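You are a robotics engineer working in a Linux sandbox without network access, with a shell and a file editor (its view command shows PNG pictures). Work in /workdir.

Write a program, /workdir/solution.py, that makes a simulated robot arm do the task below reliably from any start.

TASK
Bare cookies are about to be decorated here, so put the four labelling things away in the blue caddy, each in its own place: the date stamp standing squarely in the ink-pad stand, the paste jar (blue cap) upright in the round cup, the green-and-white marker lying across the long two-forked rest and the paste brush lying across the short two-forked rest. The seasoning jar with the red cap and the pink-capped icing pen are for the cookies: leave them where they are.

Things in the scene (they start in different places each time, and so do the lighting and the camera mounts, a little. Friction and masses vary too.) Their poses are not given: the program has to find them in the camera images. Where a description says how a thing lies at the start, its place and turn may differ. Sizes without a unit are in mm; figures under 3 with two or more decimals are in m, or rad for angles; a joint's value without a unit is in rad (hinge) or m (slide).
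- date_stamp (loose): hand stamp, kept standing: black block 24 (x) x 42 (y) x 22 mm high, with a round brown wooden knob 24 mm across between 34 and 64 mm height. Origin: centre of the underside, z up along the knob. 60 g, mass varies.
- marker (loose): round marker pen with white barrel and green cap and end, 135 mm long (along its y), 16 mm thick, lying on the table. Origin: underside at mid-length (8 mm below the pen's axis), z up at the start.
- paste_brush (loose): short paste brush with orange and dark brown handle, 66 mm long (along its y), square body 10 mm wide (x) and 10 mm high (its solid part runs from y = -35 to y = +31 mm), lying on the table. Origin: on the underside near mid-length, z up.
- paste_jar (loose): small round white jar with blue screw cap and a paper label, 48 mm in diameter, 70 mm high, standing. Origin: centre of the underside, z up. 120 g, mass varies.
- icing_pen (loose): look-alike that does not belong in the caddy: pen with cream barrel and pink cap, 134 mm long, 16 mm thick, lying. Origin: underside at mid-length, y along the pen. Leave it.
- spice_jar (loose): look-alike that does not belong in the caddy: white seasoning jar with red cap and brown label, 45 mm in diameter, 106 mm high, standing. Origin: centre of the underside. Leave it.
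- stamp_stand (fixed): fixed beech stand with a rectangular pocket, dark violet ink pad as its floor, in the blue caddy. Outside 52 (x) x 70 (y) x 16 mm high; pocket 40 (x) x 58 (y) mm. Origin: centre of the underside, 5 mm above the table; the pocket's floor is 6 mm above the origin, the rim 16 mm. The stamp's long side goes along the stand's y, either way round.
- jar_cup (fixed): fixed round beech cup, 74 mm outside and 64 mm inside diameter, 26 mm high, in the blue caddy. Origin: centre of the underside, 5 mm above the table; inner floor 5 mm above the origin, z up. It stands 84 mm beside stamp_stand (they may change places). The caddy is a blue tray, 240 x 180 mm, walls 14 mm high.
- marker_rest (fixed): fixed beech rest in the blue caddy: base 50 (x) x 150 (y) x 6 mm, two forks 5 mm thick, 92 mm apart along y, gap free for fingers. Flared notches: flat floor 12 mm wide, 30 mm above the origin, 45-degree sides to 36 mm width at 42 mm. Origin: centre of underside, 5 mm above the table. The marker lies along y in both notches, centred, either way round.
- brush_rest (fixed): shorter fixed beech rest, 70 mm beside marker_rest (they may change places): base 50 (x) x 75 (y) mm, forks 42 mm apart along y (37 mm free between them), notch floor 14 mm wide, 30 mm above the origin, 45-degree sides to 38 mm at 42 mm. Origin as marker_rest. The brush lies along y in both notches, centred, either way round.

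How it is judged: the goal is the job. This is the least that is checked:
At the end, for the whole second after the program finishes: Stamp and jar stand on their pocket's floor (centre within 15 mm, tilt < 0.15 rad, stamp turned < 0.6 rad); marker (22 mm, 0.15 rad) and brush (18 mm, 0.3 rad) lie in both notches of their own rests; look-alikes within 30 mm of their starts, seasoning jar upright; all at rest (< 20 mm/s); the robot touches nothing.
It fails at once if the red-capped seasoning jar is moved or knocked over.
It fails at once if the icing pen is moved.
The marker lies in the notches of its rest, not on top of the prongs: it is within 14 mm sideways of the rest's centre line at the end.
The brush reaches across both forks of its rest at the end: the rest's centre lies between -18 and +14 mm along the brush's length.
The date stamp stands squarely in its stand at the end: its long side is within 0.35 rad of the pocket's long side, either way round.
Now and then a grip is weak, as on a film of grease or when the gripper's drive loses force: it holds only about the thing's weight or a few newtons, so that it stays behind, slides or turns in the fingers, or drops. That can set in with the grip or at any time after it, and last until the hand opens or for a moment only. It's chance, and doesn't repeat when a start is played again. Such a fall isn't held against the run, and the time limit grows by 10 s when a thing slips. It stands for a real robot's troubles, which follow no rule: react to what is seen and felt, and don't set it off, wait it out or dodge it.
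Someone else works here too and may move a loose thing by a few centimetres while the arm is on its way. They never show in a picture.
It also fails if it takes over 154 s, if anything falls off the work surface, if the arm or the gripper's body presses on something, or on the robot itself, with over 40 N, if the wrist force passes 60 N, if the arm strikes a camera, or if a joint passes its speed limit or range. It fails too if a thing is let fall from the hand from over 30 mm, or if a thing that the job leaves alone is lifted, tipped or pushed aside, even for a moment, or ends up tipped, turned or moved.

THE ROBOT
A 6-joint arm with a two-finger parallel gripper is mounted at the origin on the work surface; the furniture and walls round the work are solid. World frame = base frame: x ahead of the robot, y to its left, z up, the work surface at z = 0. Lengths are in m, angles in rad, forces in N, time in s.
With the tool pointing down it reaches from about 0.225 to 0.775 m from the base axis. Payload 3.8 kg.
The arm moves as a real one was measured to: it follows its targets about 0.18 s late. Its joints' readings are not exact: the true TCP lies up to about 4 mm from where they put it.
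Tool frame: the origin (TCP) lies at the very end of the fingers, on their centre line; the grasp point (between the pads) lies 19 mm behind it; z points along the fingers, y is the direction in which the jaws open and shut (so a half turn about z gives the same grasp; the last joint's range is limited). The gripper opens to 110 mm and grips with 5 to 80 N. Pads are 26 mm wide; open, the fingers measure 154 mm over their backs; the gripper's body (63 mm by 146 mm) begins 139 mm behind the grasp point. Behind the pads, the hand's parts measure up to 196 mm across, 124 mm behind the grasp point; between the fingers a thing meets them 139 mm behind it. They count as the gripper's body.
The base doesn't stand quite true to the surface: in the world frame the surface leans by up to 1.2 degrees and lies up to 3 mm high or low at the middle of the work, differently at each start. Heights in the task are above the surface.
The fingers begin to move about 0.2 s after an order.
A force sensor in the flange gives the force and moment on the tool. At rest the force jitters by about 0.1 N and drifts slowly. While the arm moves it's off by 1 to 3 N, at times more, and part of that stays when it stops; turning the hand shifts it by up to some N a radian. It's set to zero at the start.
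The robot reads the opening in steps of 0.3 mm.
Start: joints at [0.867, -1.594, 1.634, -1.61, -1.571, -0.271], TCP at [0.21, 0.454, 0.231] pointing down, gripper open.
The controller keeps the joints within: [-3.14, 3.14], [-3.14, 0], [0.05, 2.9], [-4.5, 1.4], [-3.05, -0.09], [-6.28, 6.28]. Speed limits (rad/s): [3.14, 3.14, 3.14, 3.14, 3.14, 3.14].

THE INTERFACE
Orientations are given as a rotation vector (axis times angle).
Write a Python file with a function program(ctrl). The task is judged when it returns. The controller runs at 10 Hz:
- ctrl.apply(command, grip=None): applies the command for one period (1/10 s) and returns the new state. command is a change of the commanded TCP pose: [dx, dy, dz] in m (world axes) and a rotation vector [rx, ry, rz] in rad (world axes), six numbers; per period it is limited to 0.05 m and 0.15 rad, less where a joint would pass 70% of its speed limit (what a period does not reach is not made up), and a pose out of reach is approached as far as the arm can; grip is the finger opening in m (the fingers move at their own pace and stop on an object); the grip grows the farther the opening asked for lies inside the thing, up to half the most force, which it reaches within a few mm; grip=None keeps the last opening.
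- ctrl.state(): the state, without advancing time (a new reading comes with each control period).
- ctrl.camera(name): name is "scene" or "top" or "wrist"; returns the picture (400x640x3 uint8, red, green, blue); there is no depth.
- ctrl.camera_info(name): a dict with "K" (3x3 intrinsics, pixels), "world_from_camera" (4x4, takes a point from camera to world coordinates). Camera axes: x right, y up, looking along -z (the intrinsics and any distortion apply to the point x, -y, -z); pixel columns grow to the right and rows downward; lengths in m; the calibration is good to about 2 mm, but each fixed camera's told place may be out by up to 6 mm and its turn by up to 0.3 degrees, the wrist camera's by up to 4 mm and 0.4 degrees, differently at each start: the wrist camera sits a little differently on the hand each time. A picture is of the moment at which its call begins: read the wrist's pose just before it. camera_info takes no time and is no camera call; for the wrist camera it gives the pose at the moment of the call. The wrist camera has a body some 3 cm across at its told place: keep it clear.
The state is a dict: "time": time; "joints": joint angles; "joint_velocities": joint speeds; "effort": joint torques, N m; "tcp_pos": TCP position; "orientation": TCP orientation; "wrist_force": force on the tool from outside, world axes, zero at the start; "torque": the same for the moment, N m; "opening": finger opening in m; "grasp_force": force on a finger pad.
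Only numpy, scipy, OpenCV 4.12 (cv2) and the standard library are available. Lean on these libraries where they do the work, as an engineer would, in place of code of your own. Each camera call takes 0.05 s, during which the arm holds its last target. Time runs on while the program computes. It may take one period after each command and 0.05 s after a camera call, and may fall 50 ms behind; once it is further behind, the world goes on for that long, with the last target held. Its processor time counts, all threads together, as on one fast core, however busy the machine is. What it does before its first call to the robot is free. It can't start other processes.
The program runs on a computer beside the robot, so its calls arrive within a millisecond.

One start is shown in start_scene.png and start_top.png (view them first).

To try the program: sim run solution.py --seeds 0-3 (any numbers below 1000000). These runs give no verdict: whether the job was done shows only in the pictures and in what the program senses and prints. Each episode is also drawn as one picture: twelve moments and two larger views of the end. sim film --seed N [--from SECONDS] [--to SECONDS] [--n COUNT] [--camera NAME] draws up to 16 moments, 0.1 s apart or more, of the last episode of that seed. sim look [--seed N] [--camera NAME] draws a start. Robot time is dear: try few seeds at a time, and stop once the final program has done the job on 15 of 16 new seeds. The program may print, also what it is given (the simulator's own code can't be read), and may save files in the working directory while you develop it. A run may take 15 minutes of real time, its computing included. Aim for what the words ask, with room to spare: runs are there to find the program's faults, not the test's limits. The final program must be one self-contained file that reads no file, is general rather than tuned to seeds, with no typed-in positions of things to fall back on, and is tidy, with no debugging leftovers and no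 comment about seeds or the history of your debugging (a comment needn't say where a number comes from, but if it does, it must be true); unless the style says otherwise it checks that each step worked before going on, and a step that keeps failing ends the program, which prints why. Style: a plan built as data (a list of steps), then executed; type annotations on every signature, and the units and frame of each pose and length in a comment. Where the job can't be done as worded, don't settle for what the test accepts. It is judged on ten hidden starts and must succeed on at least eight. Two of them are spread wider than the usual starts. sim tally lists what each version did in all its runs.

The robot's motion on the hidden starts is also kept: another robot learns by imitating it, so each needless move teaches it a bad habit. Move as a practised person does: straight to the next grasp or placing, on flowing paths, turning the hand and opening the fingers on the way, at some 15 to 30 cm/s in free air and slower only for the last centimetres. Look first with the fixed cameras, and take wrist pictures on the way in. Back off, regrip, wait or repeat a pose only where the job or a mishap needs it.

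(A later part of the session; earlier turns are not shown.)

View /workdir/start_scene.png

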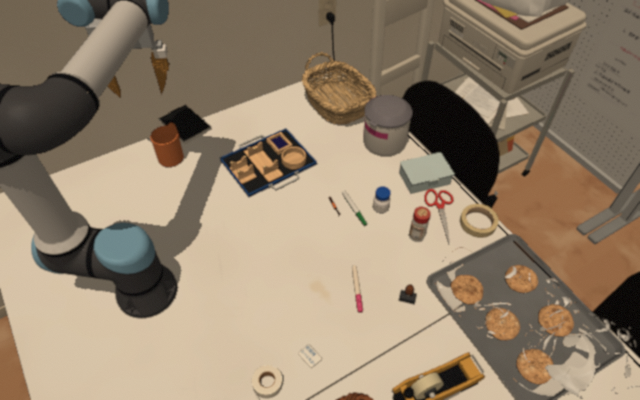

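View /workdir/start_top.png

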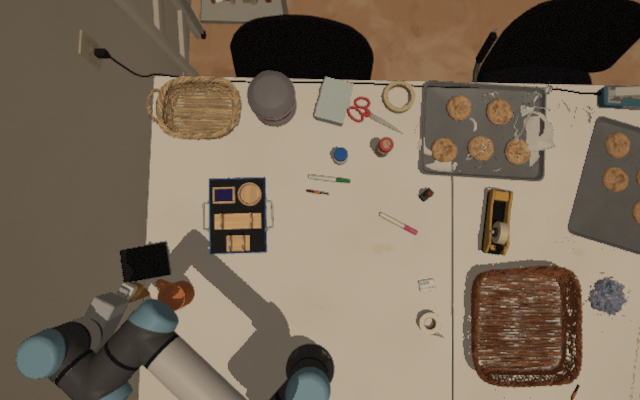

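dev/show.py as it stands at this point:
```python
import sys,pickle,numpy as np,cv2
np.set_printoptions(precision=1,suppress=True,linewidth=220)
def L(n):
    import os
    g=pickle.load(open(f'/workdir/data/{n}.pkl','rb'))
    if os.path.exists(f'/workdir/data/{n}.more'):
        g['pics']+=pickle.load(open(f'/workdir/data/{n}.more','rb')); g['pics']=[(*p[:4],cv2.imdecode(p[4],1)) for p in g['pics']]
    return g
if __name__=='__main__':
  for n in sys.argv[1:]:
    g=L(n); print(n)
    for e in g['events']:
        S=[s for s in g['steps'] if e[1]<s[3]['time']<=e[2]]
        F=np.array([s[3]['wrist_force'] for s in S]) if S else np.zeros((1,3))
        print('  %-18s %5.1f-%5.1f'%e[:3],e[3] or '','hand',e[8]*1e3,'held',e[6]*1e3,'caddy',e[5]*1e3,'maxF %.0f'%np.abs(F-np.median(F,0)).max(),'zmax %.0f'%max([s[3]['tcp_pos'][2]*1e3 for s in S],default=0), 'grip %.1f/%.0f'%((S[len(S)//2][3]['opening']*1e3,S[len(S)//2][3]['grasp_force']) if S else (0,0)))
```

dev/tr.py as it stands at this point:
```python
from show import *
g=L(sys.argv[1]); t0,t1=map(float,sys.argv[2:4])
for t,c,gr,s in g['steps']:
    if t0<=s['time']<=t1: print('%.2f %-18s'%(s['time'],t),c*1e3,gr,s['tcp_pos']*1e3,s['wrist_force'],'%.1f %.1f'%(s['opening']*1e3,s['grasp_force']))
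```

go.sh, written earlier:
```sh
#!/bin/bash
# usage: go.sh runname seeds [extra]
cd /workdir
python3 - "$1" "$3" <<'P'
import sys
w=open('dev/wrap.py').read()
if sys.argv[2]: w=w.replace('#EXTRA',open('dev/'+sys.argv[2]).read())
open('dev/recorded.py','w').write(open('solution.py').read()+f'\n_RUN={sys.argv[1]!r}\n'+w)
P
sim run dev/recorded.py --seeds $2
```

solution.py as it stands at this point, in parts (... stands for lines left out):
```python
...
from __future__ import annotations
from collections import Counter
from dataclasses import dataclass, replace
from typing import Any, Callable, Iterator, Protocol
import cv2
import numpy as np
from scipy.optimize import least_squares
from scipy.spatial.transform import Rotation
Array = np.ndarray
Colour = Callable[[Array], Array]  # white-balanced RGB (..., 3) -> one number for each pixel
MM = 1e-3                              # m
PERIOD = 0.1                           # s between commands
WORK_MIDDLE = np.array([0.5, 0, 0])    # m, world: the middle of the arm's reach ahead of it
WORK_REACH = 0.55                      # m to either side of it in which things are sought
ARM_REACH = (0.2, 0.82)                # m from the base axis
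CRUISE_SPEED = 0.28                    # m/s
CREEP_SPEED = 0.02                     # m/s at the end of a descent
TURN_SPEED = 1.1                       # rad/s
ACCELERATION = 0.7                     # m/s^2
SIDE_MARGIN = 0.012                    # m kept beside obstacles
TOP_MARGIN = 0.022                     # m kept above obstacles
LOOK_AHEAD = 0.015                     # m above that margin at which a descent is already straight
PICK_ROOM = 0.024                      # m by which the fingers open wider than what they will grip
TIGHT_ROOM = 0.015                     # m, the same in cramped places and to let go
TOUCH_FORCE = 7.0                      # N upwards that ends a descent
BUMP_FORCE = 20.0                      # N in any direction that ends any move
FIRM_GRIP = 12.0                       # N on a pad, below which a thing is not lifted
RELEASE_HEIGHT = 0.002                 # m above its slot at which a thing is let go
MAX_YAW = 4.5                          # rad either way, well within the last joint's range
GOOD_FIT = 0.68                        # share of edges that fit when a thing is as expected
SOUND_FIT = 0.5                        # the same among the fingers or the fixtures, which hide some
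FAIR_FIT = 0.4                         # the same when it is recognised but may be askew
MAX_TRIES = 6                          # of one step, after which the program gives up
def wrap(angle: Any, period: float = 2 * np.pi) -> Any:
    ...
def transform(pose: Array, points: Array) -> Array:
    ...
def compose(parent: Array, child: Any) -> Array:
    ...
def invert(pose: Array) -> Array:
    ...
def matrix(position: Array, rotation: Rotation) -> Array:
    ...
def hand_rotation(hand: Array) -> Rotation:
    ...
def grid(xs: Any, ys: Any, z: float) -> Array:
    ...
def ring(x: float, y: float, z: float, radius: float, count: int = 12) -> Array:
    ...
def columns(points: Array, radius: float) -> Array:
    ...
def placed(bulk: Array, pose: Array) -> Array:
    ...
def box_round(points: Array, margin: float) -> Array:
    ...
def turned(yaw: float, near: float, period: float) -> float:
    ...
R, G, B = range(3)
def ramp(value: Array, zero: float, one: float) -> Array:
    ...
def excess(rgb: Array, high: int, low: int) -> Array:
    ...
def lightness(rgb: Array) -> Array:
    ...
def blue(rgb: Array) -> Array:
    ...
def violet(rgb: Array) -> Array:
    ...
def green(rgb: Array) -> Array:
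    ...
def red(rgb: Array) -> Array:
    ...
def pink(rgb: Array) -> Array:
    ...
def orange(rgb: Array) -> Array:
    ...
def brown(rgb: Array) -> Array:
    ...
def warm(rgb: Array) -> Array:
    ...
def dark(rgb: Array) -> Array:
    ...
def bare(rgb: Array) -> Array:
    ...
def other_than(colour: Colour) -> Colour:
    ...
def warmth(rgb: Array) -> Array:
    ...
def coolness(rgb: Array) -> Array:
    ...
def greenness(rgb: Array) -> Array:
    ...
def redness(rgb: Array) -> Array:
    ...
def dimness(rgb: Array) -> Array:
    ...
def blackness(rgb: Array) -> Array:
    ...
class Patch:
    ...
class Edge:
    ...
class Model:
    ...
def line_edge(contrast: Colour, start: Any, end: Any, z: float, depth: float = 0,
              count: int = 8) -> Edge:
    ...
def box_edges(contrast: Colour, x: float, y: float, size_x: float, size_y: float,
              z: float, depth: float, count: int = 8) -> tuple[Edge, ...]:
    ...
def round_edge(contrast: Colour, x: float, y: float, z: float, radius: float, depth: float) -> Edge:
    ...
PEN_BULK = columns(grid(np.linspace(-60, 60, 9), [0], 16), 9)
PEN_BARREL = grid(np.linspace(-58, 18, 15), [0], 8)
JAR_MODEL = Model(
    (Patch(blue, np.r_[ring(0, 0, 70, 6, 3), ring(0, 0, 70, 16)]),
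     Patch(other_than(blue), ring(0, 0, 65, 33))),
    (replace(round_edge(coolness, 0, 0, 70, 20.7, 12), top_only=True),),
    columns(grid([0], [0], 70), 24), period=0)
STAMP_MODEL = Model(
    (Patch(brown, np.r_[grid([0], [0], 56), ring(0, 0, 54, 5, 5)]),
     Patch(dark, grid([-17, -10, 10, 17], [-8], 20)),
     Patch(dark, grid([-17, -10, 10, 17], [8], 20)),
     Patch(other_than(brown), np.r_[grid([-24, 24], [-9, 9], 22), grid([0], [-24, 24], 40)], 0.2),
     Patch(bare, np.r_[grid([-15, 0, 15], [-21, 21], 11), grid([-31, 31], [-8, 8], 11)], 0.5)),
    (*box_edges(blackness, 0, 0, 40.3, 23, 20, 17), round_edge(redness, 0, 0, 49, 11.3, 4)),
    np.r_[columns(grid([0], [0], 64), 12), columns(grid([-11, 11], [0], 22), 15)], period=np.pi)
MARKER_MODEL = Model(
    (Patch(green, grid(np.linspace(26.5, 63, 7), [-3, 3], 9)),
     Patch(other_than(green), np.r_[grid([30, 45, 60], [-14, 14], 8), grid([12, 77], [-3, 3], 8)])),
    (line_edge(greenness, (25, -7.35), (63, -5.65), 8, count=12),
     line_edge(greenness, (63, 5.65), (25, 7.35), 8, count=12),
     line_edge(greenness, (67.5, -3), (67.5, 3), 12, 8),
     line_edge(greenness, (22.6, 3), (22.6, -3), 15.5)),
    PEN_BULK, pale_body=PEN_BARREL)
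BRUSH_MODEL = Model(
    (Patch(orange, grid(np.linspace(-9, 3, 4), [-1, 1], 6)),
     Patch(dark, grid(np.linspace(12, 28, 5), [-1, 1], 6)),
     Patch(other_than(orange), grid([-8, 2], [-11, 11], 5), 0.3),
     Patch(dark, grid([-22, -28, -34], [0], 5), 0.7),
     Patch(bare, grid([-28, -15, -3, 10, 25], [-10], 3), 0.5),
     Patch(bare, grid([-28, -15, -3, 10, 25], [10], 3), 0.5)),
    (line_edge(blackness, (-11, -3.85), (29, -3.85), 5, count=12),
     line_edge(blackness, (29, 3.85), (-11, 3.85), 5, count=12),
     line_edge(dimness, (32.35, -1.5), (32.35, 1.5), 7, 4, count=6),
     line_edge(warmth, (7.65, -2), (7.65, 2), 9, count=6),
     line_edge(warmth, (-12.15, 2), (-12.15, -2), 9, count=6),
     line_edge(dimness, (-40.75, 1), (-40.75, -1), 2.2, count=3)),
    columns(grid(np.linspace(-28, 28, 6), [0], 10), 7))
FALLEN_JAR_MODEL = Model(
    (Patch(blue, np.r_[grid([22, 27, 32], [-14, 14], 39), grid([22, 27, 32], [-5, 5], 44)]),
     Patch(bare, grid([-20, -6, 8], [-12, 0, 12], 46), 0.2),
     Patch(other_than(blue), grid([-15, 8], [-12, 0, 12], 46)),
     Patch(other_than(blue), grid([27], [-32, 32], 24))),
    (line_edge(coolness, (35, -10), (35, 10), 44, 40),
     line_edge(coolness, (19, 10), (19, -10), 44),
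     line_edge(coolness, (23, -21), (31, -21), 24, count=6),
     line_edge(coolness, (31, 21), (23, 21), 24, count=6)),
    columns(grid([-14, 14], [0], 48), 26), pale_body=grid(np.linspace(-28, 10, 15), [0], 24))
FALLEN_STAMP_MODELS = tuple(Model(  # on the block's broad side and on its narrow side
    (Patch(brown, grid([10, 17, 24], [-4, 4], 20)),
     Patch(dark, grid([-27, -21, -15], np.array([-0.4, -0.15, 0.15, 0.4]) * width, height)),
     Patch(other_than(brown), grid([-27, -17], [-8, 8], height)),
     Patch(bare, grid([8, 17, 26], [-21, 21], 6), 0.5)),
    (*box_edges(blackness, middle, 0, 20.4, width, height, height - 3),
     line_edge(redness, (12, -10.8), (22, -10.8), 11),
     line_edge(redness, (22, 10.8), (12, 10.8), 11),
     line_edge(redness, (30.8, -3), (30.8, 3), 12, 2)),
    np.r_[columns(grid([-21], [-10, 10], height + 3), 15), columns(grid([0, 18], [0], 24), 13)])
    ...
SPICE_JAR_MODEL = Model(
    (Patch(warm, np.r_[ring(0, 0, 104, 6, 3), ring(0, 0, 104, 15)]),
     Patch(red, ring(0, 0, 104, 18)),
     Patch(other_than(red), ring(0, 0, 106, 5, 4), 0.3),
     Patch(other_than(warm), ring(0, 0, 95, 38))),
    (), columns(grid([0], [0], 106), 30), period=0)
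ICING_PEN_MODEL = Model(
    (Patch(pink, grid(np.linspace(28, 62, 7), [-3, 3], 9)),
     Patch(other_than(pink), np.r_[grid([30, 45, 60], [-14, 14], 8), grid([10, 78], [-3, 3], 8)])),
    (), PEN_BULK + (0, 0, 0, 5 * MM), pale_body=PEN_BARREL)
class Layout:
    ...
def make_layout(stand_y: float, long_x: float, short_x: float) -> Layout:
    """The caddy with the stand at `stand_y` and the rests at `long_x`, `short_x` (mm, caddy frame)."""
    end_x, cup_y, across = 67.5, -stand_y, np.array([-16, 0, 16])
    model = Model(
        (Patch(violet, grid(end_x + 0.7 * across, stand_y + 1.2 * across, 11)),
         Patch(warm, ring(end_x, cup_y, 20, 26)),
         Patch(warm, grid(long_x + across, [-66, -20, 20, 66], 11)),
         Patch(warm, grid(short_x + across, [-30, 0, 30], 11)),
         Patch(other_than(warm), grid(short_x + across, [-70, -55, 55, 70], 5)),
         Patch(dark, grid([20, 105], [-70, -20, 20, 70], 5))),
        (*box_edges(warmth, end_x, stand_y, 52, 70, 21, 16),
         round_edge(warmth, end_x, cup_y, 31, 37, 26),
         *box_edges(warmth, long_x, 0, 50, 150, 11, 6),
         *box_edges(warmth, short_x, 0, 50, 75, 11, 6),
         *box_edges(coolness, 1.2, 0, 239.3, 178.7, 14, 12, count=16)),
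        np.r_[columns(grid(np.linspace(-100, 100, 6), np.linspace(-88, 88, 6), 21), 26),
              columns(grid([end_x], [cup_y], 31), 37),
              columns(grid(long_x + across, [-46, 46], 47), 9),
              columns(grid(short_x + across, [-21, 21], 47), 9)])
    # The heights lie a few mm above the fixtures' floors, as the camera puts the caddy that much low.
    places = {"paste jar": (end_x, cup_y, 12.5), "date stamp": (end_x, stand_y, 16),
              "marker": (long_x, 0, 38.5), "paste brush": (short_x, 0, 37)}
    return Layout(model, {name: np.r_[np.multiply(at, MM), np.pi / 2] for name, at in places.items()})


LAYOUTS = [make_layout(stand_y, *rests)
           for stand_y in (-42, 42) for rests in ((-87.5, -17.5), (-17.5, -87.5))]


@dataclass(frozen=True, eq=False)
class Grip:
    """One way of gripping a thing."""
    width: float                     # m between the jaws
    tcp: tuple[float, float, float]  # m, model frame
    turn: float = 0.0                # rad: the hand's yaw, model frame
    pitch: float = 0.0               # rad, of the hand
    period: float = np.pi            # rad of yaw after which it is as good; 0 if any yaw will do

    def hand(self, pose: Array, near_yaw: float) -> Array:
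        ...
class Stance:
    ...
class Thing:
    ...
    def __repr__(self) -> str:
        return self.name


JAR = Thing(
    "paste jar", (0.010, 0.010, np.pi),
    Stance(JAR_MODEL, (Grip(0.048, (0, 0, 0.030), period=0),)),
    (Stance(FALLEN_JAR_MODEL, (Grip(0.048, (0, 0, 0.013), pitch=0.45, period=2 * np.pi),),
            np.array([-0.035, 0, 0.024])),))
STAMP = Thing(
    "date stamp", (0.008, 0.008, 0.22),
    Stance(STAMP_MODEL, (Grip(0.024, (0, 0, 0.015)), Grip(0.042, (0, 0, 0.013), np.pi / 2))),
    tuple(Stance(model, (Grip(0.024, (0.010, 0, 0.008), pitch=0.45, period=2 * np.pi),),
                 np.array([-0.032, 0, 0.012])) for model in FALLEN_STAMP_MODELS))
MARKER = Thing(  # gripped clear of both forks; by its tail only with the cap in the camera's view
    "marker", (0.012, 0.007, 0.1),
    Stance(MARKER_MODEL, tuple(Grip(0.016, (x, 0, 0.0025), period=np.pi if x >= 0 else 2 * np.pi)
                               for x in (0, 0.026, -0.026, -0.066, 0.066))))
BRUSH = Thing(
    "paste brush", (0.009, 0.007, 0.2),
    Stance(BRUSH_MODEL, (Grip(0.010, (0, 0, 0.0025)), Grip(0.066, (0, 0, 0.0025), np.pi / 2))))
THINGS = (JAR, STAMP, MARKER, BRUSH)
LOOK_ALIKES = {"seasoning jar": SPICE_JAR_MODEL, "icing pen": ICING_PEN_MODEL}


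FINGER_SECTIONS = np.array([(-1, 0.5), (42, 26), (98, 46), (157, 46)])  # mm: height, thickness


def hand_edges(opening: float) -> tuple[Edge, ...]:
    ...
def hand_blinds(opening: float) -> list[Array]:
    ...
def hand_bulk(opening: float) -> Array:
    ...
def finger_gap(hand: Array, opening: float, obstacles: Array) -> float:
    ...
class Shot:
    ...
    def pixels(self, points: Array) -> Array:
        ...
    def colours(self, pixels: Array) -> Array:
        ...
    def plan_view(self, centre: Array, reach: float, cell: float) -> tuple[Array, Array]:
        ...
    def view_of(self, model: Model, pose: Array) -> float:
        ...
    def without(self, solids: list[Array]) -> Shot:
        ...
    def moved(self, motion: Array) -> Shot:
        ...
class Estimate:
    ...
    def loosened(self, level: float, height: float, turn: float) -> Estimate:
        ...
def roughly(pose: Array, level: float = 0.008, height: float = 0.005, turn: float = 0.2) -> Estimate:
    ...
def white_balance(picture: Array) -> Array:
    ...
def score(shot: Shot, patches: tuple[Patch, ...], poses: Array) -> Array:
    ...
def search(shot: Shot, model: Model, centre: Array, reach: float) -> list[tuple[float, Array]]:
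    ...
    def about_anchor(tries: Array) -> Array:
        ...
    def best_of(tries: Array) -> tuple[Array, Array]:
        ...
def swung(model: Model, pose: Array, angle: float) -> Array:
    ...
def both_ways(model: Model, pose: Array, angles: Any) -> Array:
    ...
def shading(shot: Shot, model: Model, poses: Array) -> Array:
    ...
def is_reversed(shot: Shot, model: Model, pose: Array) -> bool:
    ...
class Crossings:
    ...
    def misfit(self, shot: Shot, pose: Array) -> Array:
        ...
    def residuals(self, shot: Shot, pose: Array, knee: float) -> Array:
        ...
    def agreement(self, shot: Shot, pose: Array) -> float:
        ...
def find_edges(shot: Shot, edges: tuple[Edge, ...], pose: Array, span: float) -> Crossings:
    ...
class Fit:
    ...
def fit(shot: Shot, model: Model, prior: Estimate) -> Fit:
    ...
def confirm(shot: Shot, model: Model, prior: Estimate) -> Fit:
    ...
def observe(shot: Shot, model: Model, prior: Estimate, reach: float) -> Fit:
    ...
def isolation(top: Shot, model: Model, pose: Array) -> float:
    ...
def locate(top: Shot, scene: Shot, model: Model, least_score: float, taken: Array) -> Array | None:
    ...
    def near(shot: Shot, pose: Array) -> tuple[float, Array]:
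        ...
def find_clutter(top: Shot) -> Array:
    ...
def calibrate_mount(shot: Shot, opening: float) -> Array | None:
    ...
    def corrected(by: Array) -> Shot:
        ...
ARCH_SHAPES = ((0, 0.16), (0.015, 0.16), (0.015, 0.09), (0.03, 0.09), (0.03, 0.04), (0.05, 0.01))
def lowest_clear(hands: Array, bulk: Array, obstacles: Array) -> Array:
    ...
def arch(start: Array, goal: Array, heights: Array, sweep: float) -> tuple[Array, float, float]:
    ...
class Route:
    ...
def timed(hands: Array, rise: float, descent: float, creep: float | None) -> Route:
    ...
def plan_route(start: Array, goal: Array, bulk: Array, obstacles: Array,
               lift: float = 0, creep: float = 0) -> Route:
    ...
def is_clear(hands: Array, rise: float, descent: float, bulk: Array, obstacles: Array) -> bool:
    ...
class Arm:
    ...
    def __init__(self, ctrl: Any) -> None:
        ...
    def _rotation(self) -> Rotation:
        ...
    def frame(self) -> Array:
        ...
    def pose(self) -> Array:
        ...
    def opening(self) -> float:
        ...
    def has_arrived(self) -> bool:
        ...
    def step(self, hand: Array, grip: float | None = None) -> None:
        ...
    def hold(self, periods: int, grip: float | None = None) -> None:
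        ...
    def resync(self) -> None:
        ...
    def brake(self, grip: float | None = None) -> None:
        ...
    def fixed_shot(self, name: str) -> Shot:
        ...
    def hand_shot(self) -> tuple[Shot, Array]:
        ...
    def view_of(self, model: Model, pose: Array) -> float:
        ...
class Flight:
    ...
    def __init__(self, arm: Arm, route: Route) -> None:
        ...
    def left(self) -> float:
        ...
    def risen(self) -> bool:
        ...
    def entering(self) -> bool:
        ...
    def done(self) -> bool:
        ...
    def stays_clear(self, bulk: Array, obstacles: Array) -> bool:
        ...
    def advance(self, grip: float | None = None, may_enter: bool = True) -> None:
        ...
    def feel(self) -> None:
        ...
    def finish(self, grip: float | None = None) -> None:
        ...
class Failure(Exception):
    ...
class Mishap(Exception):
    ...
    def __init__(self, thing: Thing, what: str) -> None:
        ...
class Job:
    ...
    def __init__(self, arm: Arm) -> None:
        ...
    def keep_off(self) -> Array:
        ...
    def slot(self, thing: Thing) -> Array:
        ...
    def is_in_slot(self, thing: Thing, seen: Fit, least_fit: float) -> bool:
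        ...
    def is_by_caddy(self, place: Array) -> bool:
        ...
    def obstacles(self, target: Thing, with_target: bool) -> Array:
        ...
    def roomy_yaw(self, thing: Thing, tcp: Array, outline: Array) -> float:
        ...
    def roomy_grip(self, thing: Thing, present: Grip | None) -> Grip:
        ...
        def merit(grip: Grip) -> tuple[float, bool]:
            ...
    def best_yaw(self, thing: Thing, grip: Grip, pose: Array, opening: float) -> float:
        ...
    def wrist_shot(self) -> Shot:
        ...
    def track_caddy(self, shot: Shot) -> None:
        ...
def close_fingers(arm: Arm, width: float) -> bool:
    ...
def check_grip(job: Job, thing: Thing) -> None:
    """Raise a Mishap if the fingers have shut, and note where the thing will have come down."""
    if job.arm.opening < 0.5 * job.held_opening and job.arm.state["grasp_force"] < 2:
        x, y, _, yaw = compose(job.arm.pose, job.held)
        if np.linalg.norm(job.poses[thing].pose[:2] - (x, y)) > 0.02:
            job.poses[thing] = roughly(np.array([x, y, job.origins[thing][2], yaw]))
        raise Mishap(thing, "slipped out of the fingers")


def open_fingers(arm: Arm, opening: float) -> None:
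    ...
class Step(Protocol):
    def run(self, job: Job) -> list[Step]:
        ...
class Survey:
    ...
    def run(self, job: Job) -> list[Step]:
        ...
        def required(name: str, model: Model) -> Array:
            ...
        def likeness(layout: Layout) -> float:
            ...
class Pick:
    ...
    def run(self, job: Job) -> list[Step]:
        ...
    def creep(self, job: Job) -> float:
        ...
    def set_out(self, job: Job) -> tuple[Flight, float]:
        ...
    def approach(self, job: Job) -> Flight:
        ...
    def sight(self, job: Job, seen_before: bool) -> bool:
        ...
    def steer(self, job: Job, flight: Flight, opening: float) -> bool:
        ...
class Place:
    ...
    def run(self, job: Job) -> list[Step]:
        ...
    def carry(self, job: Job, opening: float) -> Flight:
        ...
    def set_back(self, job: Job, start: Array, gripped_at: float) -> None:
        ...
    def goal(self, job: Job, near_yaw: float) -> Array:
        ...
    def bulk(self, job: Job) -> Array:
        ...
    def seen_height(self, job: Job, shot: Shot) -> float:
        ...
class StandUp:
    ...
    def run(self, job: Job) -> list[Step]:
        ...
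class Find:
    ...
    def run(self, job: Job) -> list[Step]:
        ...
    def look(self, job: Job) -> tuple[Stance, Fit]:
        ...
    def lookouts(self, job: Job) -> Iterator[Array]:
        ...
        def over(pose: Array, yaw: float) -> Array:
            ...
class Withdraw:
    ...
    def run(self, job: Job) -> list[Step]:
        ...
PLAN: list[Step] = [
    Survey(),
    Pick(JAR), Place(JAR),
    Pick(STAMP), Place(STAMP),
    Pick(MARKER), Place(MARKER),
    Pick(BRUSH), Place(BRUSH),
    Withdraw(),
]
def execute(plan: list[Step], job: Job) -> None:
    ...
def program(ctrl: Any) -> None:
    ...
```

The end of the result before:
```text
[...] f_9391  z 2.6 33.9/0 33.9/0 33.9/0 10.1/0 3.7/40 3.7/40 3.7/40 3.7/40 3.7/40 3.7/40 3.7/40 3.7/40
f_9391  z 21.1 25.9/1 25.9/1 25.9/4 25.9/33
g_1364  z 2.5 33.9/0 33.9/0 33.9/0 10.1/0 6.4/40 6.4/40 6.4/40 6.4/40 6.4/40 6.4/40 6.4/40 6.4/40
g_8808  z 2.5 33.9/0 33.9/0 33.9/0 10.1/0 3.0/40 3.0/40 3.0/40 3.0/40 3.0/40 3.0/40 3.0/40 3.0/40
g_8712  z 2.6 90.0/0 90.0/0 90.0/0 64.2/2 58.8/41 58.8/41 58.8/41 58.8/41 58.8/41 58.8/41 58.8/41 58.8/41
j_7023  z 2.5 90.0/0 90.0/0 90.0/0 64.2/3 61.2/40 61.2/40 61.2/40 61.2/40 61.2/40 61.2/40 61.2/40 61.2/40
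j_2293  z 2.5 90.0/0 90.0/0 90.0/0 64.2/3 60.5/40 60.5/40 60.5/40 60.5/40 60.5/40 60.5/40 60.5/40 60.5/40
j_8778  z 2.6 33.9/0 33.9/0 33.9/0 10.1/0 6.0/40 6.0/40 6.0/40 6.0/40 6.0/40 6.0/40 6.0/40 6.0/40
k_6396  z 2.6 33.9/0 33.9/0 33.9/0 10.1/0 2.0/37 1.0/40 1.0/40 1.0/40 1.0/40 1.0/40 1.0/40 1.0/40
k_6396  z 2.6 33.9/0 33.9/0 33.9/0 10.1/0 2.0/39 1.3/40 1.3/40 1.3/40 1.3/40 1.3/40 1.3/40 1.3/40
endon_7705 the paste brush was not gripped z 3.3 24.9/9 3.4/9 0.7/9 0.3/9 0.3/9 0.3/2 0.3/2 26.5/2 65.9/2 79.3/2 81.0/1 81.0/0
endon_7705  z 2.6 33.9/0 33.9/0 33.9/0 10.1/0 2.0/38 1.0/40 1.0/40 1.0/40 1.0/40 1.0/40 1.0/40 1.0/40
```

```bash
cd /workdir; cp solution.py dev/sol_v15.py; cat dev/ed.py; cat dev/extra_touch.py; grep -n "held_opening\|close_fingers\|check_grip\|FIRM_GRIP" solution.py; cd dev; cat > t36.py <<'E'
from show import *
import glob,os,collections
D=collections.defaultdict(list)
for f in sorted(glob.glob('/workdir/data/*.pkl'),key=os.path.getmtime):
    n=os.path.basename(f)[:-4]
    if n.startswith('start') or n.startswith('probe'): continue
    try: g=L(n)
    except Exception as e: continue
    if not isinstance(g,dict) or 'events' not in g: continue
    for e in g['events']:
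        if e[0].startswith('Pick'):
            S=[s for t,c,gr,s in g['steps'] if e[2]-0.01<=s['time']<=e[2]+0.15]
            if S: D[e[0]].append('%.1f/%.0f>%.1f%s'%(S[0]['opening']*1e3,S[0]['grasp_force'],S[-1]['opening']*1e3,'!' if e[3] else ''))
for k,v in D.items(): print(k,' '.join(v))
E
python3 t36.py
```

```text
s=open('/workdir/solution.py').read()
def rep(a,b):
    global s
    assert s.count(a)>=1,a
    s=s.replace(a,b)
def between(a,b,new):
    global s
    i=s.index(a); j=s.index(b,i) if b else len(s)
    s=s[:i]+new+s[j:]
def done(): open('/workdir/solution.py','w').write(s)
_settle=Flight.finish
def _s(self,grip=None):
    _settle(self,grip)
    arm=self.arm; tag=arm.ctrl.tag
    if tag in('Pick marker','Pick paste brush'):
        arm.ctrl.tag='touch'; arm.hold(3); f0=arm.state['wrist_force'][2]; g=arm.target.copy(); Z=[]
        for k in range(16):
            arm.step(arm.target-(0,0,.0008,0,0)); Z.append((arm.pose[2],arm.state['wrist_force'][2]-f0,arm.state['grasp_force']))
            if Z[-1][1]>3: break
        z=Z[-1][0]+Z[-1][1]/6000
        _LOG['touch'].append((tag,g,z)); print(tag,'goal z %.1f table %.1f'%(g[2]*1e3,z*1e3), 'f0',f0-self.calm[2])
        g[2]=z+.0025; arm.step(g); arm.hold(2); arm.ctrl.tag=tag
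Flight.finish=_s
47:FIRM_GRIP = 12.0                       # N on a pad, below which a thing is not lifted
1078:        self.held_opening = 0.0                # m, as read when it was gripped
1165:def close_fingers(arm: Arm, width: float) -> bool:
1177:def check_grip(job: Job, thing: Thing) -> None:
1179:    if job.arm.opening < 0.5 * job.held_opening and job.arm.state["grasp_force"] < 2:
1248:        if not close_fingers(arm, job.grip.width):
1250:        if arm.state["grasp_force"] < FIRM_GRIP:
1255:        job.held_opening = arm.opening
1361:            check_grip(job, thing)
1434:            check_grip(job, thing)
Pick paste jar 42.7/40>42.7 42.3/40>42.3 42.3/40>40.7 44.0/40>44.0 44.4/40>44.4 44.0/40>43.0 42.0/40>42.0 44.4/40>44.4 44.0/40>44.0 44.0/40>44.0 44.4/40>44.4 44.0/40>44.0 44.4/40>44.4 44.0/40>44.0 43.7/40>41.3 43.3/40>43.3 43.7/40>44.7 41.3/40>41.3 43.7/40>43.7 44.4/40>44.4 43.7/40>43.0 43.7/40>43.7 44.0/40>44.0 43.7/40>43.7 43.7/40>44.7 41.3/40>41.3 43.7/40>43.7 41.0/40>41.0 43.7/40>43.7 43.7/40>43.7 43.7/40>43.7 43.7/40>43.7 41.7/40>41.7 43.3/40>43.3
Pick date stamp 22.2/8>20.8 22.2/9>20.8 22.2/12>19.5 21.5/40>21.5 19.5/40>19.5 19.2/40>19.2 21.5/40>21.5 18.1/40>18.1 21.5/40>21.5 22.2/21>21.5 21.5/40>21.5 21.5/40>21.5 22.2/20>21.5 21.5/40>21.5 18.5/40>21.5 20.5/40>20.5 18.1/40>18.1 19.2/40>19.2 48.0/0>48.0! 48.0/0>48.0! 15.5/40>15.5 18.8/40>18.8 20.8/40>20.8 39.0/40>39.0 21.2/40>21.2 39.0/0>39.0! 48.0/11>48.0 20.5/40>20.5 19.8/40>19.8 20.2/40>20.2 19.2/40>19.2 19.2/40>19.2 18.1/45>18.1
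Pick marker 12.1/40>12.1 11.8/40>11.8 9.4/40>9.4 9.4/40>9.4 9.4/40>9.4 9.4/40>9.4 11.8/40>11.8 11.8/40>9.4 12.1/40>12.1 11.8/40>11.8 11.4/40>11.4 12.1/40>12.1 11.8/40>11.8 9.4/40>9.4 8.7/37>8.7 9.7/41>9.4 9.7/41>9.1 9.4/40>9.4 10.1/41>9.4 9.1/40>9.1 9.4/40>9.4 11.8/40>11.8 11.8/40>11.8 11.4/40>11.4 11.8/40>11.8 9.4/40>9.4 10.1/40>10.1 10.8/38>10.8
Pick paste brush 3.4/40>3.4 6.4/40>6.4 3.7/40>3.7 3.4/40>3.4 3.4/40>4.0 3.7/40>3.4 6.4/40>6.4 3.0/40>3.0 3.0/40>3.0 6.4/40>6.4 6.4/40>6.4 6.4/40>6.4 6.4/40>6.4 6.0/23>3.4 5.7/40>5.7 3.0/40>3.0 3.7/40>3.7 25.9/33>25.9 6.4/40>6.4 3.0/40>3.0 58.8/41>58.8 61.2/40>61.2 60.5/40>60.5 6.0/40>6.0 2.0/37>1.0 2.0/39>1.3 0.3/9>0.3! 2.0/38>1.0
```

```bash
cd /workdir/dev; cat > e25.py <<'E'
from ed import *
rep('''    period: float = np.pi            # rad of yaw after which it is as good; 0 if any yaw will do
''','''    period: float = np.pi            # rad of yaw after which it is as good; 0 if any yaw will do
    shut: float = 0.0                # m: the opening that is asked for to hold it
''')
rep('''BRUSH = Thing(
    "paste brush", (0.009, 0.007, 0.2),
    Stance(BRUSH_MODEL, (Grip(0.010, (0, 0, 0.0025)), Grip(0.066, (0, 0, 0.0025), np.pi / 2))))
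''','''BRUSH = Thing(  # gripped gently: it is so low that the pads may ride over it at full force
    "paste brush", (0.009, 0.007, 0.2),
    Stance(BRUSH_MODEL, (Grip(0.010, (0, 0, 0.0025), shut=0.0035),
                         Grip(0.066, (0, 0, 0.002), np.pi / 2, shut=0.0595))))
''')
rep('''        self.held_opening = 0.0                # m, as read when it was gripped
''','''        self.felt_empty = False                # whether the last reading of the fingers said so
''')
rep("        job.held_opening = arm.opening\n","        job.felt_empty = False\n")
rep("close_fingers(arm, job.grip.width)","close_fingers(arm, job.grip)")
between("def close_fingers","        x, y, _, yaw = compose(job.arm.pose, job.held)",'''def feels_empty(arm: Arm, grip: Grip) -> bool:
    """Whether the fingers have closed well past a grip's width without meeting anything."""
    return arm.opening < (grip.width + grip.shut) / 2 and arm.state["grasp_force"] < 2


def close_fingers(arm: Arm, grip: Grip) -> bool:
    """Close the fingers; gives whether they stopped on something of about the grip's width."""
    start, still = arm.opening, 0
    for _ in range(12):
        before = arm.opening
        arm.hold(1, grip.shut)
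        still = still + 1 if before - arm.opening < MM and arm.opening < start - 0.003 else 0
        if arm.state["grasp_force"] > 20 or still > 1:
            break
    return not feels_empty(arm, grip) and -0.014 < arm.opening - grip.width < 0.005  # the pads give


def check_grip(job: Job, thing: Thing) -> None:
    """Raise a Mishap if the fingers feel empty twice running, and note where the thing will be."""
    before, job.felt_empty = job.felt_empty, feels_empty(job.arm, job.grip)
    if before and job.felt_empty:
''')
done()
E
python3 e25.py; cd ..; python3 -m pyflakes solution.py; awk 'length>104' solution.py; dev/go.sh soft 106
```

```text
seed 106: ran (37.5 s, 0.75 s of it while the program computed)
  peaks (forces smoothed over 0.04 s; joint_speed as a share of its limit): {'wrist_N': 6.55, 'joint_speed': 0.45}
  printed:
    At 29.6 s the paste brush is gripped too weakly.
    All four things are in their places.
    log soft_7705
seed 106 drawn, picture: /workdir/pics/film_63_106.png
1 run
```

```bash
cd /workdir/dev; python3 show.py soft_7705; python3 tr.py soft_7705 28.5 33
```

```text
soft_7705
  Survey               0.0-  0.0  hand [ 209.7  453.9  231.1 1138.    -0. ] held [0. 0. 0. 0.] caddy [534.2 344.8   1.  -15.4] maxF 0 zmax 0 grip 0.0/0
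  Pick paste jar       0.0-  5.5  hand [ 561.7 -245.8   28.7 1792.5    0. ] held [    0.      0.    -30.1 -3141.6] caddy [534.2 344.8   1.  -15.4] maxF 2 zmax 231 grip 71.9/0
  Place paste jar      5.5-  9.7  hand [ 600.2  303.5   45.8 2447.    -0.1] held [    0.      0.    -30.1 -3141.6] caddy [533.9 347.6   1.4 -28.3] maxF 2 zmax 158 grip 43.3/40
  Pick date stamp      9.7- 13.9  hand [ 558.7 -130.8   18.1  960.8   -0. ] held [  0.1   0.  -15.1   0. ] caddy [533.9 347.6   1.4 -28.3] maxF 2 zmax 146 grip 48.0/0
  Place date stamp    13.9- 17.9  hand [ 601.9  387.3   34.4 1546.3   -0.1] held [  0.1   0.  -15.1   0. ] caddy [533.1 347.3   2.3 -25.8] maxF 7 zmax 143 grip 18.1/44
  Pick marker         17.9- 21.6  hand [515.3  71.4   5.9 294.5  -0.3] held [-0.1  0.  -2.7  0. ] caddy [533.1 347.3   2.3 -25.8] maxF 4 zmax 135 grip 40.0/0
  Place marker        21.6- 24.9  hand [ 516.7  346.8   44.9 1543.3   -0. ] held [-0.1  0.  -2.7  0. ] caddy [534.3 346.3   1.7 -27.1] maxF 2 zmax 111 grip 5.4/38
  Pick paste brush    24.9- 29.6 the paste brush is gripped too weakly hand [ 587.7  -50.9    4.4 4022.2    0. ] held [-0.1  0.  -2.7  0. ] caddy [534.3 346.3   1.7 -27.1] maxF 4 zmax 158 grip 90.0/0
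  Find paste brush    29.6- 30.0  hand [ 587.7  -50.9    4.4 4022.2    0. ] held [-0.1  0.  -2.7  0. ] caddy [534.3 346.3   1.7 -27.1] maxF 0 zmax 4 grip 76.6/0
  Pick paste brush    30.0- 31.1  hand [ 586.1  -48.8    2.2 4019.2    0. ] held [   -0.      0.     -2.  -1570.8] caddy [534.3 346.3   1.7 -27.1] maxF 1 zmax 4 grip 67.5/0
  Place paste brush   31.1- 35.0  hand [ 446.4  347.4   43.  3112.3   -0. ] held [   -0.      0.     -2.  -1570.8] caddy [533.6 345.    1.5 -29.2] maxF 3 zmax 160 grip 59.8/12
  Withdraw            35.0- 35.9  hand [ 446.6  347.5  131.2 3112.3    0.6] held [   -0.      0.     -2.  -1570.8] caddy [533.6 345.    1.5 -29.2] maxF 1 zmax 131 grip 81.0/0
28.56 Pick paste brush   [-0.2 -0.1 -4.3  0.   0.  -2.3] 0.09 [588.1 -50.8  20.6] [-0.3 -4.9  0.4] 90.0 0.0
28.66 Pick paste brush   [-0.1 -0.  -3.5  0.   0.  -0.9] 0.09 [588.  -50.8  16.4] [-0.4 -4.1  0.3] 90.0 0.0
28.76 Pick paste brush   [-0.  -0.  -2.6  0.   0.  -0.4] 0.09 [587.9 -50.9  12.6] [ 0.6 -3.8  0.5] 90.0 0.0
28.91 Pick paste brush   [-0.1  0.  -1.9  0.   0.   0.7] None [587.8 -50.9   8.6] [-0.3 -4.1  0.6] 90.0 0.0
29.01 Pick paste brush   [-0.   0.  -1.1  0.   0.   0.3] None [587.7 -50.9   6.8] [ 0.2 -4.2  0.4] 90.0 0.0
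29.11 Pick paste brush   [0. 0. 0. 0. 0. 0.] 0.0595 [587.7 -50.9   5.4] [ 0.3 -3.9  0.3] 90.0 0.0
29.21 Pick paste brush   [0. 0. 0. 0. 0. 0.] 0.0595 [587.7 -50.9   4.7] [ 0.  -3.8  0.6] 90.0 0.0
29.31 Pick paste brush   [0. 0. 0. 0. 0. 0.] 0.0595 [587.7 -50.9   4.5] [ 0.2 -4.3  0.6] 67.5 0.0
29.41 Pick paste brush   [0. 0. 0. 0. 0. 0.] 0.0595 [587.7 -50.9   4.4] [ 0.6 -4.3  0.5] 60.5 6.7
29.51 Pick paste brush   [0. 0. 0. 0. 0. 0.] 0.0595 [587.7 -50.9   4.4] [ 0.4 -3.9  0.7] 59.8 7.6
29.61 Pick paste brush   [0. 0. 0. 0. 0. 0.] 0.0595 [587.7 -50.9   4.4] [ 0.  -3.9  0.5] 59.8 7.7
29.71 Find paste brush   [0. 0. 0. 0. 0. 0.] 0.081 [587.7 -50.9   4.4] [ 0.1 -3.7  0.9] 59.8 7.7
29.81 Find paste brush   [0. 0. 0. 0. 0. 0.] 0.081 [587.7 -50.9   4.4] [ 0.2 -3.8  0.8] 59.8 7.7
29.91 Find paste brush   [0. 0. 0. 0. 0. 0.] 0.081 [587.7 -50.9   4.4] [ 0.1 -3.7  0.4] 76.6 0.0
30.01 Find paste brush   [0. 0. 0. 0. 0. 0.] 0.081 [587.7 -50.9   4.4] [ 0.3 -4.   0.5] 80.6 0.0
30.16 Pick paste brush   [-0.5  0.7 -0.7  0.   0.  -0.5] 0.09 [587.6 -50.8   4.3] [ 0.5 -4.1  0.4] 81.0 0.0
30.31 Pick paste brush   [-0.9  1.2 -1.3  0.   0.  -1.9] None [587.3 -50.4   3.8] [-0.2 -4.3  0.5] 86.4 0.0
30.41 Pick paste brush   [-0.1  0.2 -0.2  0.   0.  -0.5] None [586.8 -49.7   3.1] [-0.1 -3.9  0.7] 89.7 0.0
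30.51 Pick paste brush   [0. 0. 0. 0. 0. 0.] 0.0595 [586.4 -49.2   2.6] [ 0.1 -4.4  0.7] 90.0 0.0
30.61 Pick paste brush   [0. 0. 0. 0. 0. 0.] 0.0595 [586.2 -48.9   2.3] [ 0.3 -4.3  0.7] 90.0 0.0
30.71 Pick paste brush   [0. 0. 0. 0. 0. 0.] 0.0595 [586.2 -48.9   2.3] [-0.3 -4.4  0.8] 67.5 0.0
30.81 Pick paste brush   [0. 0. 0. 0. 0. 0.] 0.0595 [586.1 -48.9   2.2] [-0.2 -4.3  0.5] 60.8 10.7
30.91 Pick paste brush   [0. 0. 0. 0. 0. 0.] 0.0595 [586.1 -48.9   2.2] [-0.1 -4.7  0.7] 59.8 12.1
31.01 Pick paste brush   [0. 0. 0. 0. 0. 0.] 0.0595 [586.1 -48.9   2.2] [ 0.  -4.3  0.7] 59.8 12.2
31.11 Pick paste brush   [0. 0. 0. 0. 0. 0.] 0.0595 [586.1 -48.8   2.2] [ 0.4 -4.8  1.2] 59.8 12.2
31.21 Place paste brush  [0.  0.  4.6 0.  0.  0. ] None [586.  -48.8   2.5] [-0.4 -4.6  0.4] 59.8 12.1
31.31 Place paste brush  [ 0.   0.  11.4  0.   0.   0. ] None [585.9 -48.8   5.1] [-0.1 -4.3 -1. ] 59.8 12.1
31.41 Place paste brush  [-0.   0.1 18.5  0.   0.  -0.5] None [585.9 -48.8  12.7] [ 0.5 -4.3 -1.5] 59.8 12.1
31.51 Place paste brush  [-0.5  1.5 25.3  0.   0.  -8.8] None [586.  -48.7  26.5] [ 0.4 -4.3 -0.5] 59.8 12.1
31.61 Place paste brush  [ -1.6   4.5  27.6   0.    0.  -21.3] None [586.  -47.8  46.7] [-1.5 -6.  -0.8] 59.8 12.1
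31.71 Place paste brush  [ -3.1   8.9  26.3   0.    0.  -32.1] None [585.3 -44.9  71.3] [-0.7 -4.1 -0.6] 59.8 12.1
31.81 Place paste brush  [ -5.1  14.6  22.    0.    0.  -39.9] None [583.3 -38.5  97. ] [ 0.2 -4.6 -0.4] 59.8 12.1
31.91 Place paste brush  [ -6.8  19.4  14.5   0.    0.  -44.2] None [579.5 -27.4 120.8] [-0.  -5.4  1.7] 59.8 12.1
32.01 Place paste brush  [ -8.4  24.    6.9   0.    0.  -52.3] None [573.9 -11.4 139.4] [-0.1 -5.2  1.8] 59.8 12.1
32.11 Place paste brush  [ -9.2  26.3   0.7   0.    0.  -60.4] None [566.7   9.4 151.4] [ 0.4 -4.7  1.1] 59.8 12.1
32.21 Place paste brush  [ -9.3  26.4   0.    0.    0.  -64.5] None [558.2  33.5 157. ] [-0.3 -4.4  0.1] 59.8 12.1
32.31 Place paste brush  [ -9.3  26.4   0.    0.    0.  -67.2] None [549.2  59.1 159.1] [-0.5 -4.8 -0.8] 59.8 12.1
32.41 Place paste brush  [ -9.3  26.4   0.    0.    0.  -68.4] None [540.   85.2 159.7] [-0.3 -4.1 -0.2] 59.8 12.1
32.51 Place paste brush  [ -9.3  26.4   0.    0.    0.  -68.3] None [530.8 111.6 160. ] [-0.5 -5.1 -0.2] 59.8 12.1
32.61 Place paste brush  [ -9.3  26.4   0.    0.    0.  -66.7] None [521.6 137.9 160.1] [-2.2 -3.5 -0.5] 59.8 12.1
32.71 Place paste brush  [ -9.3  26.4   0.    0.    0.  -63.8] None [512.3 164.3 160. ] [-1.6 -3.5 -0. ] 59.8 12.1
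32.86 Place paste brush  [ -8.4  26.   -0.    0.    0.  -59.5] None [500.1 198.7 160.1] [-2.2 -4.   0.8] 59.8 12.1
32.96 Place paste brush  [ -8.9  26.3  -0.    0.    0.  -53.7] None [493.  219.8 160. ] [-1.  -5.3  0.6] 59.8 12.1
```

```bash
cd /workdir/dev; python3 tr.py soft_7705 21.2 25.2 | awk '{print $1,$2,$3,$(NF-1),$NF}' | tr '\n' ';'; echo; python3 tr.py endon_7705 21.2 25.2 | awk '{print $1,$(NF-1),$NF}' | tr '\n' ';'; echo; python3 tr.py soft_7705 33 36 | awk '{print $1,$(NF-1),$NF}' | tr '\n' ';'; cat > t37.py <<'E'
from show import *
import glob,os
for f in sorted(glob.glob('/workdir/data/*.pkl'),key=os.path.getmtime):
    n=os.path.basename(f)[:-4]
    if n.startswith('start') or n.startswith('probe'): continue
    try: g=L(n)
    except Exception as e: continue
    if not isinstance(g,dict) or 'events' not in g: continue
    o=[]
    for e in g['events']:
        if e[0] in('Place marker','Place paste brush'):
            S=np.array([(s['opening']*1e3,s['grasp_force']) for t,c,gr,s in g['steps'] if e[1]<s['time']<=e[2]-.5 and gr is None])
            if len(S): o.append('%s op %.1f..%.1f F %.0f..%.0f'%(e[0][6:],S[:,0].min(),S[:,0].max(),S[:,1].min(),S[:,1].max()))
    print(n,o,[(t[0],round((t[1][2]-t[2])*1e3,1)) for t in g['touch']])
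E
echo; python3 t37.py
```

```text
21.26 Pick marker 40.0 0.0;21.36 Pick marker 40.0 0.0;21.46 Pick marker 14.4 1.3;21.56 Pick marker 5.7 38.0;21.66 Place marker 5.4 37.7;21.76 Place marker 5.4 37.7;21.86 Place marker 5.4 37.7;21.96 Place marker 5.4 37.7;22.06 Place marker 5.4 37.7;22.16 Place marker 5.4 37.7;22.26 Place marker 5.4 37.7;22.36 Place marker 5.4 37.7;22.51 Place marker 5.4 37.7;22.61 Place marker 5.4 37.7;22.71 Place marker 5.4 37.7;22.86 Place marker 5.4 37.7;22.96 Place marker 5.4 37.7;23.06 Place marker 5.4 37.7;23.21 Place marker 5.4 37.7;23.31 Place marker 5.4 37.7;23.41 Place marker 5.4 37.7;23.56 Place marker 5.4 37.7;23.66 Place marker 5.4 37.7;23.76 Place marker 5.4 37.7;23.91 Place marker 5.4 37.7;24.01 Place marker 5.4 37.7;24.11 Place marker 5.4 37.7;24.26 Place marker 5.4 37.7;24.36 Place marker 5.4 37.7;24.46 Place marker 5.4 37.7;24.56 Place marker 5.4 37.7;24.66 Place marker 5.4 37.7;24.76 Place marker 25.2 0.0;24.86 Place marker 30.2 0.0;25.01 Pick paste 30.9 0.0;25.11 Pick paste 30.9 0.0;
21.23 40.0 0.0;21.32 40.0 0.0;21.43 40.0 0.0;21.52 14.4 1.3;21.62 10.8 38.0;21.73 10.8 37.1;21.82 10.8 36.9;21.93 10.8 36.9;22.02 10.8 36.9;22.12 10.8 36.9;22.23 10.8 36.9;22.32 10.8 36.9;22.43 10.8 36.9;22.57 10.8 36.9;22.68 10.8 36.9;22.77 10.8 36.9;22.93 10.8 36.9;23.02 10.8 36.9;23.12 10.8 36.9;23.27 10.8 36.9;23.38 10.8 36.9;23.48 10.8 36.9;23.62 10.8 36.9;23.73 10.8 36.9;23.82 10.8 36.9;23.98 10.8 36.9;24.07 10.8 36.9;24.18 10.8 36.9;24.32 10.8 36.9;24.43 10.8 36.9;24.52 10.8 36.9;24.62 10.8 36.9;24.73 10.8 36.9;24.82 27.2 0.0;24.98 30.9 0.0;25.07 30.9 0.0;25.18 30.9 0.0;
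33.06 59.8 12.1;33.21 59.8 12.1;33.31 59.8 12.1;33.41 59.8 12.1;33.56 59.8 12.1;33.66 59.8 12.1;33.76 59.8 12.1;33.91 59.8 12.1;34.01 59.8 12.1;34.11 59.8 12.1;34.26 59.8 12.1;34.36 59.8 12.1;34.46 59.8 12.1;34.56 59.8 12.1;34.66 59.8 12.1;34.76 59.8 12.1;34.86 76.9 0.0;34.96 80.6 0.0;35.11 81.0 0.0;35.21 81.0 0.0;35.31 81.0 0.0;35.41 81.0 0.0;35.51 81.0 0.0;35.61 81.0 0.0;35.71 81.0 0.0;35.81 81.0 0.0;35.91 81.0 0.0;
a_2552 ['marker op 9.1..12.1 F 40..40', 'paste brush op 3.4..3.7 F 40..40'] [('Pick marker', np.float64(2.5)), ('Pick paste brush', np.float64(2.5))]
a_8223 ['marker op 11.8..11.8 F 40..40', 'paste brush op 6.4..6.4 F 40..40'] [('Pick marker', np.float64(2.5)), ('Pick paste brush', np.float64(2.5))]
a_2962 ['marker op 9.4..9.4 F 40..40', 'paste brush op 3.7..3.7 F 40..40'] [('Pick marker', np.float64(2.5)), ('Pick paste brush', np.float64(2.5))]
b_8355 ['marker op 9.4..9.4 F 40..40', 'paste brush op 3.4..3.4 F 40..40'] [('Pick marker', np.float64(2.5)), ('Pick paste brush', np.float64(2.5))]
b_6011 ['marker op 9.4..9.4 F 40..40', 'paste brush op 4.0..7.4 F 9..30'] [('Pick marker', np.float64(2.5)), ('Pick paste brush', np.float64(2.5))]
b_9764 ['marker op 9.4..9.4 F 40..40', 'paste brush op 3.4..3.4 F 40..40'] [('Pick marker', np.float64(2.5)), ('Pick paste brush', np.float64(2.5))]
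b_8257 ['marker op 11.8..11.8 F 40..40', 'paste brush op 6.4..6.4 F 40..40'] [('Pick marker', np.float64(2.5)), ('Pick paste brush', np.float64(2.5))]
c_7928 ['marker op 8.7..9.4 F 40..40', 'paste brush op 3.0..3.0 F 40..40'] []
c_9502 ['marker op 9.1..12.1 F 40..40', 'paste brush op 3.0..6.4 F 15..40'] []
c_8257 ['marker op 11.8..11.8 F 40..40', 'paste brush op 6.4..6.4 F 40..40'] []
c_4721 ['marker op 11.4..11.4 F 40..40', 'paste brush op 6.4..6.4 F 40..40'] []
c_0030 ['marker op 12.1..12.1 F 40..40', 'paste brush op 6.4..6.4 F 40..40'] []
c_9286 ['marker op 11.8..11.8 F 40..40', 'paste brush op 6.4..8.7 F 3..40'] []
d_1646s [] []
d_8144s [] []
e_1891 ['marker op 9.4..9.4 F 40..40', 'paste brush op 3.4..8.4 F 4..40'] []
e_1284 ['marker op 8.7..8.7 F 36..36', 'paste brush op 5.7..5.7 F 40..40'] []
e_2260 ['marker op 9.1..9.1 F 40..40', 'paste brush op 3.0..3.0 F 40..40'] []
f_9391 ['marker op 9.4..9.4 F 40..40', 'marker op 9.4..9.4 F 40..40', 'paste brush op 3.7..3.7 F 40..40'] []
g_1364 ['marker op 9.1..9.1 F 40..40', 'paste brush op 6.4..6.4 F 40..40'] []
g_8808 ['marker op 9.4..9.4 F 40..40', 'paste brush op 3.0..3.0 F 40..40'] []
g_8712 ['marker op 11.8..11.8 F 40..40', 'paste brush op 58.8..58.8 F 41..41'] []
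h_2293 [] []
i_2293 [] []
j_7023 ['marker op 11.8..11.8 F 40..40', 'paste brush op 61.2..61.2 F 40..40'] []
j_2293 ['marker op 11.4..11.4 F 40..40', 'paste brush op 60.5..60.5 F 40..40'] []
j_8778 ['marker op 11.8..11.8 F 40..40', 'paste brush op 6.0..6.0 F 40..40'] []
k_6396 ['marker op 9.4..9.4 F 40..40', 'marker op 10.1..13.1 F 10..40', 'paste brush op 1.0..1.0 F 40..40', 'paste brush op 1.3..1.3 F 40..40'] []
endon_7705 ['marker op 10.8..10.8 F 37..37', 'paste brush op 1.0..1.0 F 40..40'] []
soft_7705 ['marker op 5.4..5.4 F 38..38', 'paste brush op 59.8..59.8 F 12..12'] []
```

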